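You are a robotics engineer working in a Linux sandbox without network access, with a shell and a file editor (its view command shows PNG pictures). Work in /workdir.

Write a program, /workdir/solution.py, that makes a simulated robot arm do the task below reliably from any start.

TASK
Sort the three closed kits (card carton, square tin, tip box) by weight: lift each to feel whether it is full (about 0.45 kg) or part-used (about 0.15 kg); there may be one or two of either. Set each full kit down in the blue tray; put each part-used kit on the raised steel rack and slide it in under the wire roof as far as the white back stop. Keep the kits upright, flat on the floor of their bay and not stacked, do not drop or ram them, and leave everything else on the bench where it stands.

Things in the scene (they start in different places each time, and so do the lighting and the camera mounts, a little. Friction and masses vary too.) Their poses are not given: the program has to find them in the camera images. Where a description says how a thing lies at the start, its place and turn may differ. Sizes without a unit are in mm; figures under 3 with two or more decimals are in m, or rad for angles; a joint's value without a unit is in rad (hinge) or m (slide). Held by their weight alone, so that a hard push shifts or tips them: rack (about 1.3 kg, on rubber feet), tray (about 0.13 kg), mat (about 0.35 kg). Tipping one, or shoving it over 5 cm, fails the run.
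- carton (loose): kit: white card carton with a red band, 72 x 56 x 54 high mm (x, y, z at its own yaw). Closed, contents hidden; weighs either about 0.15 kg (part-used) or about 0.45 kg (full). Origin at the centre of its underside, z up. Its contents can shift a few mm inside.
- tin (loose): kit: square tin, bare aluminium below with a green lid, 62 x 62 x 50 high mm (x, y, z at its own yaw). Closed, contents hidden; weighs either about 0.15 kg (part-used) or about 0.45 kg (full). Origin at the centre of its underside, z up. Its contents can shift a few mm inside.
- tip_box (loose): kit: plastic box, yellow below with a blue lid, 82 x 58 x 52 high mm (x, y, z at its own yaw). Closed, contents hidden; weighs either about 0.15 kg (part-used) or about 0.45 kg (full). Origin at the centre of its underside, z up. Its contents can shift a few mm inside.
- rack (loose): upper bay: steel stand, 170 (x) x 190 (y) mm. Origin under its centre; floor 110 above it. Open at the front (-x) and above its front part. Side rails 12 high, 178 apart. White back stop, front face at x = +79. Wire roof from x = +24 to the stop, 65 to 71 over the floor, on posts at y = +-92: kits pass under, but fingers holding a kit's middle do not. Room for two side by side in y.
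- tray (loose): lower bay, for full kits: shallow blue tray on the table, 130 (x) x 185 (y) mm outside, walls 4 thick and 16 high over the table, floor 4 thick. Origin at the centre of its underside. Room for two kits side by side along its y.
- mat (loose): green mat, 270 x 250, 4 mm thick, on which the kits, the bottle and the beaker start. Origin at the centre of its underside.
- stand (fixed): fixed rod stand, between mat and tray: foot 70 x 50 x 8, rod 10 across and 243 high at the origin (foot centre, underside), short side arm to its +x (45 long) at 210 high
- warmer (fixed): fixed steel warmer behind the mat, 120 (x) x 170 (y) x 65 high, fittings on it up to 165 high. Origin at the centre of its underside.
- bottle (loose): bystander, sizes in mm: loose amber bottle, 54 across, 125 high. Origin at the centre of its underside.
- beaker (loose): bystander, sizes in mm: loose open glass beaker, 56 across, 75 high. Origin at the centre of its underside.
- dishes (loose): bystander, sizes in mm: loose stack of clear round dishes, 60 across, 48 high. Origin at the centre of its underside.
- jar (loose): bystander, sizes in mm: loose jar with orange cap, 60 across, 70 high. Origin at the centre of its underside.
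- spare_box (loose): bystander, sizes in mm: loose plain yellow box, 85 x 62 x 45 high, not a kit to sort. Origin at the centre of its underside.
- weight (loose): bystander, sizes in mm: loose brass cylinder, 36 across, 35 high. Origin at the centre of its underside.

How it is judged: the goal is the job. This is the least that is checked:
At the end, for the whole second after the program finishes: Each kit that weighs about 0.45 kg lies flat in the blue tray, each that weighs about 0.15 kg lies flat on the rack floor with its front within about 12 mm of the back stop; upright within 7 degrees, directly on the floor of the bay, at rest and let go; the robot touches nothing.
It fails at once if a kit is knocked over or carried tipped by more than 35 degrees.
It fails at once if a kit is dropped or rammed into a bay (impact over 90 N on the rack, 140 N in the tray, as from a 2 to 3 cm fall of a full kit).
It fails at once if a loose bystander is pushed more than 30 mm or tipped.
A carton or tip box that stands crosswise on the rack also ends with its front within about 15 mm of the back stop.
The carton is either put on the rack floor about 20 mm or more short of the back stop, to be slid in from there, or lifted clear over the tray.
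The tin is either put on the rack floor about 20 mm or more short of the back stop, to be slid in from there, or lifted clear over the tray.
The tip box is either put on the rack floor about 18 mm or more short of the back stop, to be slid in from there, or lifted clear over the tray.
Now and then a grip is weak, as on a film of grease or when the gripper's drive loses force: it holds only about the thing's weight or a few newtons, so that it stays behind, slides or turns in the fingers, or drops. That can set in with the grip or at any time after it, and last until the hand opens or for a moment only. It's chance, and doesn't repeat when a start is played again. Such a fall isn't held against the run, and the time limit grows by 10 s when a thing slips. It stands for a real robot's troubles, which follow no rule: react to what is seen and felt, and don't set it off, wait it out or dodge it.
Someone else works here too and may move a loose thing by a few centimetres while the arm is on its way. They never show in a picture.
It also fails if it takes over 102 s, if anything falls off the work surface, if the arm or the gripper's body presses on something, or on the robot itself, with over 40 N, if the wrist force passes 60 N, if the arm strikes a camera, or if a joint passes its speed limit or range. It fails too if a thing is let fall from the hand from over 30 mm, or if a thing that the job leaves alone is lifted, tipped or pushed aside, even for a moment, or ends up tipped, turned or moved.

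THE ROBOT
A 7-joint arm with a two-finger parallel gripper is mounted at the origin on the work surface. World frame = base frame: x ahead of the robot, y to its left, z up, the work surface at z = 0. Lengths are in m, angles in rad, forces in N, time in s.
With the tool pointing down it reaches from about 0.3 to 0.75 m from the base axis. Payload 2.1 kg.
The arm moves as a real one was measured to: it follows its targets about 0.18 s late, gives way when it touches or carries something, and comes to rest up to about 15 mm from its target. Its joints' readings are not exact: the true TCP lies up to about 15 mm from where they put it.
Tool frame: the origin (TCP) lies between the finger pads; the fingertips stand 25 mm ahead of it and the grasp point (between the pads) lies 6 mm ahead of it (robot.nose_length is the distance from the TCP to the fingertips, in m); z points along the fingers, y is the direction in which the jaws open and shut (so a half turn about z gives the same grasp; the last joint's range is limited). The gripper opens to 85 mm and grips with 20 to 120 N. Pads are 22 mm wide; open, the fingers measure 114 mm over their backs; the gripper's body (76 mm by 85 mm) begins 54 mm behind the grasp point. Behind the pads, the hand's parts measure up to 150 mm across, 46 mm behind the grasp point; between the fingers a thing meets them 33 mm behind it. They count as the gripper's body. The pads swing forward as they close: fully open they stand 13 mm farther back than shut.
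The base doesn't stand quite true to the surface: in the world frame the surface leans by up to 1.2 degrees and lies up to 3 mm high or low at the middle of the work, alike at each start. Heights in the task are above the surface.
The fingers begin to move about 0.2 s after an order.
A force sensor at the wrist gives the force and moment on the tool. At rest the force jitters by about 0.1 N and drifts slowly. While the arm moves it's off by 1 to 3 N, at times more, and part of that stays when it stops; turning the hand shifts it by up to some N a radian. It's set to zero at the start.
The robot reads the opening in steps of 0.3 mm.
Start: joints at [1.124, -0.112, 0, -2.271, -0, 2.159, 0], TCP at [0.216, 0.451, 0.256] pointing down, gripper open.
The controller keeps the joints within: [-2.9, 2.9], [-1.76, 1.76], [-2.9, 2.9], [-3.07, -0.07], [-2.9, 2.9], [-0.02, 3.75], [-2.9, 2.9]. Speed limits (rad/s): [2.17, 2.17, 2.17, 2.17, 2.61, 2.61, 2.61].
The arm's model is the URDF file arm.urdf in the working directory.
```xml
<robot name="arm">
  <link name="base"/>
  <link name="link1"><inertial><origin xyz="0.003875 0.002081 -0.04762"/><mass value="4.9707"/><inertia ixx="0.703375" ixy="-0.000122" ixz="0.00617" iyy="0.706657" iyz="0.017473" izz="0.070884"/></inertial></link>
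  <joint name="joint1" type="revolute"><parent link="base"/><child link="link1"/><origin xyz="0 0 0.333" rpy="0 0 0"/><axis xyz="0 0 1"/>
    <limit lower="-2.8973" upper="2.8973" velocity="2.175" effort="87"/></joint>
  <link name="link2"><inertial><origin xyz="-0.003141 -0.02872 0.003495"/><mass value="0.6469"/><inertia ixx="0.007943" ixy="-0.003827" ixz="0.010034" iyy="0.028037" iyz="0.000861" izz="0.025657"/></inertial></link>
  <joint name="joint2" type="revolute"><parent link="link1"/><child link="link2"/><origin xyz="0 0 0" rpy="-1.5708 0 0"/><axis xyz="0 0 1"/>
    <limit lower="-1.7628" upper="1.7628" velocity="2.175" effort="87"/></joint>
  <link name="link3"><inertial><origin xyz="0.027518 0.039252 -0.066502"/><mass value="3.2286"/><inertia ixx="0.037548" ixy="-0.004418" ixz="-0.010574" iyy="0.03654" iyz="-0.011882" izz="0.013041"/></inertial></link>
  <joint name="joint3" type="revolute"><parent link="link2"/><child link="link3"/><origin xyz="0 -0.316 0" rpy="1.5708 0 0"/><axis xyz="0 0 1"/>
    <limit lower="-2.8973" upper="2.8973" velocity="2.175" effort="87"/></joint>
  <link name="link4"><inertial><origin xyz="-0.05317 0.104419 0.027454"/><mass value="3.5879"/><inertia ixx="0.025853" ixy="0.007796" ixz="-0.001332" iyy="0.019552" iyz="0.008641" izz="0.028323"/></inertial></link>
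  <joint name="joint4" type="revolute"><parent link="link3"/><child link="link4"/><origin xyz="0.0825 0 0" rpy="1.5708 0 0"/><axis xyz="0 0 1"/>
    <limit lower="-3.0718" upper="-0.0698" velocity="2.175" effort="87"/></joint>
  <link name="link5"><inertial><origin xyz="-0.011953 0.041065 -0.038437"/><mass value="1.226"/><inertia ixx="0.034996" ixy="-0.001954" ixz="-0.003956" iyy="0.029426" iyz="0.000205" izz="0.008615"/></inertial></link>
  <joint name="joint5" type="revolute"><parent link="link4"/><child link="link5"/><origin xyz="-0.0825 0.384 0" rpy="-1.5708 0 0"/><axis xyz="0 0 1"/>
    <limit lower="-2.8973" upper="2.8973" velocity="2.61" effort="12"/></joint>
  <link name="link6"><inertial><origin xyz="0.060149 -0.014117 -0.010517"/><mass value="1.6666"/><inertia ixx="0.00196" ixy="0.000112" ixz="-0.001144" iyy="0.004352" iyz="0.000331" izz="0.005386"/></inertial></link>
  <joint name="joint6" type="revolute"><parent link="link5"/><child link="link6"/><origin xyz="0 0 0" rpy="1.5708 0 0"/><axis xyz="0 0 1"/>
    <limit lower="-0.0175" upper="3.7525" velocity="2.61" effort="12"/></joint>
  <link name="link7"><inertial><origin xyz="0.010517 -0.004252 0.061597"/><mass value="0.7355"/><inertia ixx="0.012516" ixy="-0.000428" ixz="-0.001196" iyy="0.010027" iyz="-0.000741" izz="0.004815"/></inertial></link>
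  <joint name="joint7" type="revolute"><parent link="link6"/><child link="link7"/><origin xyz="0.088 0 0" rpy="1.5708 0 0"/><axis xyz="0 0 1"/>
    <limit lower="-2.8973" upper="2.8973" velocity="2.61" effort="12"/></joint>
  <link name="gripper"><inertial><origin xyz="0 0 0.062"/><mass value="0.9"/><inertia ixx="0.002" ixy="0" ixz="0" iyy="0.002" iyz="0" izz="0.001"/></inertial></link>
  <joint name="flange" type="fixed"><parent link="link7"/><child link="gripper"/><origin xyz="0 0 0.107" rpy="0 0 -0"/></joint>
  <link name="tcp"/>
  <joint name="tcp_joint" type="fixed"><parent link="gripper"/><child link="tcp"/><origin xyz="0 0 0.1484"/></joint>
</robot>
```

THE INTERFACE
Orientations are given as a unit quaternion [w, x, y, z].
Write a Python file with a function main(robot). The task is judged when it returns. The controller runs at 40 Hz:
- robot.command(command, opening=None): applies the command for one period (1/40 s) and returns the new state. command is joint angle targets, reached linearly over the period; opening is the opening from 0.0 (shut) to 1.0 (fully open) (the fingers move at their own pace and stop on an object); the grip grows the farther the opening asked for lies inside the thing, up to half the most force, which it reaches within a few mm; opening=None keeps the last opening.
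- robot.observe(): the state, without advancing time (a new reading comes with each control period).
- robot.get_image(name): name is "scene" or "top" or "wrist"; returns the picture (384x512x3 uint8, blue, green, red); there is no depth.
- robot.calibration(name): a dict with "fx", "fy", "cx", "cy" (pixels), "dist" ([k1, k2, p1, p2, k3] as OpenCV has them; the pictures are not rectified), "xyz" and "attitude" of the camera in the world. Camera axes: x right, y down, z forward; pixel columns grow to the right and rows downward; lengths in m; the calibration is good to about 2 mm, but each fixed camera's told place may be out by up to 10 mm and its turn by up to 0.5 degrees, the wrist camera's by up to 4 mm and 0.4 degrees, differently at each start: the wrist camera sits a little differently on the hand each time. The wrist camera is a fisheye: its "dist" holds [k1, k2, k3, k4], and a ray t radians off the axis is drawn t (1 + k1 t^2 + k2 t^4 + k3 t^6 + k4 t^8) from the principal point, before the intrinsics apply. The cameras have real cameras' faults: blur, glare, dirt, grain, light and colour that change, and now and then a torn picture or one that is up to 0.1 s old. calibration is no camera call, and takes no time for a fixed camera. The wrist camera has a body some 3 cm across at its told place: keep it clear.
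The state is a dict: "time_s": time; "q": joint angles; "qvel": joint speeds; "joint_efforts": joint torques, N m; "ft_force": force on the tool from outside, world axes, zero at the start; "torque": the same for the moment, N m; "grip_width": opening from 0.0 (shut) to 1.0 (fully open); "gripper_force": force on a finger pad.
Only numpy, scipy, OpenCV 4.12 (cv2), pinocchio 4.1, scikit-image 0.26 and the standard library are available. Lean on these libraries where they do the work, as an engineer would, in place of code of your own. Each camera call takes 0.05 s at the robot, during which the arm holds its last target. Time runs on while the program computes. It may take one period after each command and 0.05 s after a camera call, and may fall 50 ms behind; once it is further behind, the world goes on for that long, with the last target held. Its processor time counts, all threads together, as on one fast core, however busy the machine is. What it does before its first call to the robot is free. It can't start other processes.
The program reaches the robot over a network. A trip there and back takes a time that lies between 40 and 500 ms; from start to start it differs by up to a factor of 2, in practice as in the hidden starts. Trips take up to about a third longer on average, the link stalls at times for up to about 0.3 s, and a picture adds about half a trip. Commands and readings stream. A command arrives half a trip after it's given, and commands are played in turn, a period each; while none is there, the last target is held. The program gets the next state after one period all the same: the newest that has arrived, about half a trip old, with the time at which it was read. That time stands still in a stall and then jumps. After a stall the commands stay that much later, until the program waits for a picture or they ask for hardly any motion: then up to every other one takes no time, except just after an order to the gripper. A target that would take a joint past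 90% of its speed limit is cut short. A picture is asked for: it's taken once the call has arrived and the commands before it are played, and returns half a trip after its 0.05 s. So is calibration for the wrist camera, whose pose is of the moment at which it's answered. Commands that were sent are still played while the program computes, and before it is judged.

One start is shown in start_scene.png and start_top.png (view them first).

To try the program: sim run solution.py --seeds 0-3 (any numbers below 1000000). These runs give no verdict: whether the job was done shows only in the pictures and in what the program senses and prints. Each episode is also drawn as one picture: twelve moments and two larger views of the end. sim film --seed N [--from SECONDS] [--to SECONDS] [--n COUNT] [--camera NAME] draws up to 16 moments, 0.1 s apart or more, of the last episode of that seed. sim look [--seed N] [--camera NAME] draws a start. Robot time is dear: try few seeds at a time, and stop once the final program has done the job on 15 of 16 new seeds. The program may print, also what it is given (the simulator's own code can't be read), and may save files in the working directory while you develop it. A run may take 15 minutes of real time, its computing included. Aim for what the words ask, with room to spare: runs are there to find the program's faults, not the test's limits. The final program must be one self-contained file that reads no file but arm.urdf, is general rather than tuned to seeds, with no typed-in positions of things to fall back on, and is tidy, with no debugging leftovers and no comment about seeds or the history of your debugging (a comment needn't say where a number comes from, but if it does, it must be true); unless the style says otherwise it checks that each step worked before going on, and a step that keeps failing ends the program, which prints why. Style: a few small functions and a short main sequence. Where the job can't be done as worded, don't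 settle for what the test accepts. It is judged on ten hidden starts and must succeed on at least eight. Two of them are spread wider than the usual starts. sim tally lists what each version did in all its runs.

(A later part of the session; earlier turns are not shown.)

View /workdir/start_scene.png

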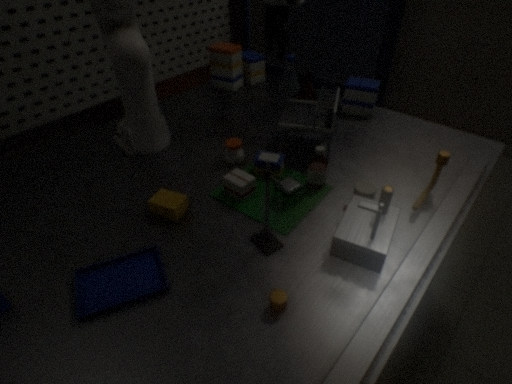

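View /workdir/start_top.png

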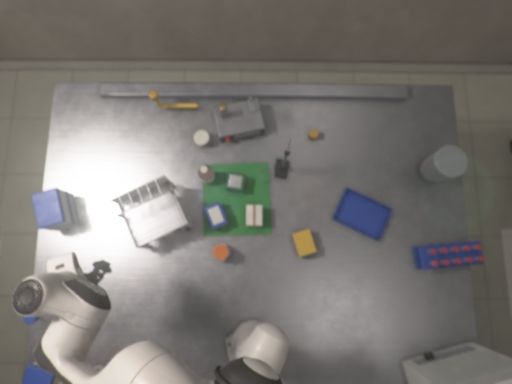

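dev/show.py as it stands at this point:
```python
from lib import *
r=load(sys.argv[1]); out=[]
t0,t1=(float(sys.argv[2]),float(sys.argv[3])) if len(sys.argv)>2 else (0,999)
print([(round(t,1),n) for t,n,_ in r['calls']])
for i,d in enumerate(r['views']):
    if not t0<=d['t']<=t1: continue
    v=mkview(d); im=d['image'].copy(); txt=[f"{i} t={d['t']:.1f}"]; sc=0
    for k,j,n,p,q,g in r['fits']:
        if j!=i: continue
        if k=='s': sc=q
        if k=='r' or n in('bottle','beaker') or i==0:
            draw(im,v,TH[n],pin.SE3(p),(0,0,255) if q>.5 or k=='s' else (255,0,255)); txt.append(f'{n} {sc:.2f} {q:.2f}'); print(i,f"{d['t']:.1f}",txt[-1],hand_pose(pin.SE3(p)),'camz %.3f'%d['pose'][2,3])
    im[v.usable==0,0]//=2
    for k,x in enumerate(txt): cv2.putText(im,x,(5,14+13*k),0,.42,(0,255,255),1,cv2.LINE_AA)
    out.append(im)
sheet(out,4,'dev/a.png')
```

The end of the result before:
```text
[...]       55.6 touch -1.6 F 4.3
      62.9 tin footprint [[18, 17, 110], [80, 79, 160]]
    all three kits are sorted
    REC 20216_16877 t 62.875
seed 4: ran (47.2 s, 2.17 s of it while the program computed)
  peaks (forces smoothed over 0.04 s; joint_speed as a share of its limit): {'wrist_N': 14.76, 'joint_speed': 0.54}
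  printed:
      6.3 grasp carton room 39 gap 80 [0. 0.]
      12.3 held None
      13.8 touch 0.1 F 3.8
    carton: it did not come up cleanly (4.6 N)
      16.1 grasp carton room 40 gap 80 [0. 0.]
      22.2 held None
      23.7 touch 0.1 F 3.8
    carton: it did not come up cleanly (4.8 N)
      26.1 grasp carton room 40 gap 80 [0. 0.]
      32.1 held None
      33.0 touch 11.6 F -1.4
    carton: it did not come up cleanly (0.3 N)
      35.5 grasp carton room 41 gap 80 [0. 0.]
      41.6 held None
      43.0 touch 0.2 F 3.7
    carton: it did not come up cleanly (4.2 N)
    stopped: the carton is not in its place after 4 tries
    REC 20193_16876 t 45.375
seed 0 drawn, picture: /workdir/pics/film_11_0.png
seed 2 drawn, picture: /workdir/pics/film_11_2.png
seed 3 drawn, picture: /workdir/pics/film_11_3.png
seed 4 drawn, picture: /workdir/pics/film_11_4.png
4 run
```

```bash
cd /workdir; python dev/show.py 20198 0 39 | tail -n +9; cp dev/a.png dev/b.png; python dev/show.py 20193 5 23 | tail -n +2
```

View /workdir/dev/b.png

View /workdir/dev/a.png

```text
1 4.0 rack 0.35 0.78 [0.625 0.265 0.005 0.308 0.007] camz 0.427
2 6.1 mat 0.58 0.80 [ 0.524 -0.021  0.002  0.021  0.002] camz 0.427
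2 6.1 carton 0.63 1.00 [ 0.457 -0.101  0.008 -0.369  0.   ] camz 0.427
2 6.1 tin 0.61 1.00 [0.453 0.048 0.007 0.379 0.   ] camz 0.427
2 6.1 tip box 0.75 1.00 [ 0.579 -0.014  0.007  0.508  0.002] camz 0.427
2 6.1 bottle 0.29 0.29 [ 0.594 -0.116  0.006  0.021  0.   ] camz 0.427
2 6.1 beaker 0.34 0.34 [0.607 0.099 0.006 0.021 0.   ] camz 0.427
2 6.1 stand 0.35 0.56 [ 0.629 -0.262  0.003 -0.499  0.001] camz 0.427
3 8.2 carton 0.44 0.66 [ 0.456 -0.097  0.009 -0.36  -0.   ] camz 0.216
4 11.2 carton 0.43 0.74 [ 0.446 -0.09   0.03  -0.36   0.009] camz 0.192
5 14.7 carton 0.49 0.90 [0.617 0.212 0.156 0.307 0.029] camz 0.323
5 14.7 rack 0.22 0.65 [0.623 0.265 0.003 0.311 0.003] camz 0.323
6 16.0 carton 0.49 0.90 [0.604 0.208 0.148 0.315 0.047] camz 0.315
6 16.0 rack 0.25 0.73 [0.622 0.266 0.003 0.316 0.001] camz 0.315
7 24.6 rack 0.43 0.71 [0.626 0.262 0.004 0.306 0.006] camz 0.432
7 24.6 carton 0.49 0.85 [ 0.679  0.23   0.113  0.308 -0.   ] camz 0.432
8 26.6 mat 0.63 0.87 [ 0.524 -0.024  0.002  0.02   0.003] camz 0.427
8 26.6 tin 0.61 1.00 [0.452 0.045 0.007 0.373 0.   ] camz 0.427
8 26.6 tip box 0.74 1.00 [ 0.579 -0.017  0.007  0.506  0.001] camz 0.427
8 26.6 bottle 0.30 0.30 [ 0.593 -0.119  0.006  0.02   0.   ] camz 0.427
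8 26.6 beaker 0.35 0.35 [0.607 0.094 0.006 0.02  0.   ] camz 0.427
8 26.6 stand 0.35 0.56 [ 0.629 -0.264  0.003 -0.496  0.001] camz 0.427
9 28.8 tin 0.66 1.00 [0.453 0.053 0.008 0.379 0.001] camz 0.212
10 29.6 tin 0.65 1.00 [0.453 0.053 0.008 0.376 0.001] camz 0.213
11 33.5 tin 0.39 0.75 [ 0.449  0.044  0.029  0.383 -0.005] camz 0.194
12 36.2 tin 0.35 0.74 [ 0.573  0.297  0.162  0.304 -0.01 ] camz 0.325
12 36.2 rack 0.38 0.79 [0.622 0.27  0.006 0.31  0.003] camz 0.325
13 38.4 tin 0.40 0.71 [ 0.573  0.302  0.152  0.307 -0.011] camz 0.314
13 38.4 rack 0.37 0.78 [0.622 0.271 0.007 0.309 0.004] camz 0.314
2 6.3 mat 0.64 0.87 [ 0.488 -0.005 -0.001 -0.078  0.003] camz 0.427
2 6.3 carton 0.69 0.98 [ 0.429  0.066  0.003 -0.562  0.   ] camz 0.427
2 6.3 tin 0.61 1.00 [ 0.558 -0.001  0.003 -1.249  0.   ] camz 0.427
2 6.3 tip box 0.74 1.00 [ 0.409 -0.064  0.004 -0.459  0.   ] camz 0.427
2 6.3 bottle 0.23 0.23 [ 0.554 -0.115  0.003 -0.078  0.   ] camz 0.427
2 6.3 beaker 0.26 0.26 [ 0.575  0.086  0.003 -0.078  0.   ] camz 0.427
2 6.3 stand 0.36 0.65 [ 0.661 -0.264 -0.001  0.155  0.   ] camz 0.427
3 8.5 carton 0.52 0.77 [ 0.431  0.073  0.002 -0.558  0.003] camz 0.211
4 9.2 carton 0.49 0.71 [ 0.431  0.073  0.002 -0.559  0.002] camz 0.212
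5 12.3 carton 0.46 0.42 [ 0.42   0.08   0.02  -0.558  0.016] camz 0.180
6 16.1 mat 0.63 0.85 [ 0.488 -0.005 -0.002 -0.076  0.002] camz 0.426
6 16.1 carton 0.64 1.00 [ 0.429  0.066  0.003 -0.563 -0.   ] camz 0.426
6 16.1 tin 0.64 1.00 [ 0.558 -0.001  0.003 -1.248  0.   ] camz 0.426
6 16.1 tip box 0.74 1.00 [ 0.409 -0.065  0.003 -0.459  0.   ] camz 0.426
6 16.1 bottle 0.22 0.22 [ 0.556 -0.115  0.002 -0.076  0.   ] camz 0.426
6 16.1 beaker 0.28 0.28 [ 0.575  0.086  0.002 -0.076  0.   ] camz 0.426
6 16.1 stand 0.35 0.61 [ 0.661 -0.263 -0.001  0.177  0.001] camz 0.426
6 16.1 carton 0.66 1.00 [ 0.429  0.066  0.003 -0.563 -0.   ] camz 0.426
7 18.4 carton 0.50 0.76 [ 0.431  0.073  0.002 -0.557  0.002] camz 0.211
8 19.1 carton 0.50 0.73 [ 0.431  0.073  0.002 -0.558  0.003] camz 0.212
9 22.2 carton 0.46 0.39 [ 0.42   0.08   0.02  -0.56   0.022] camz 0.181
```

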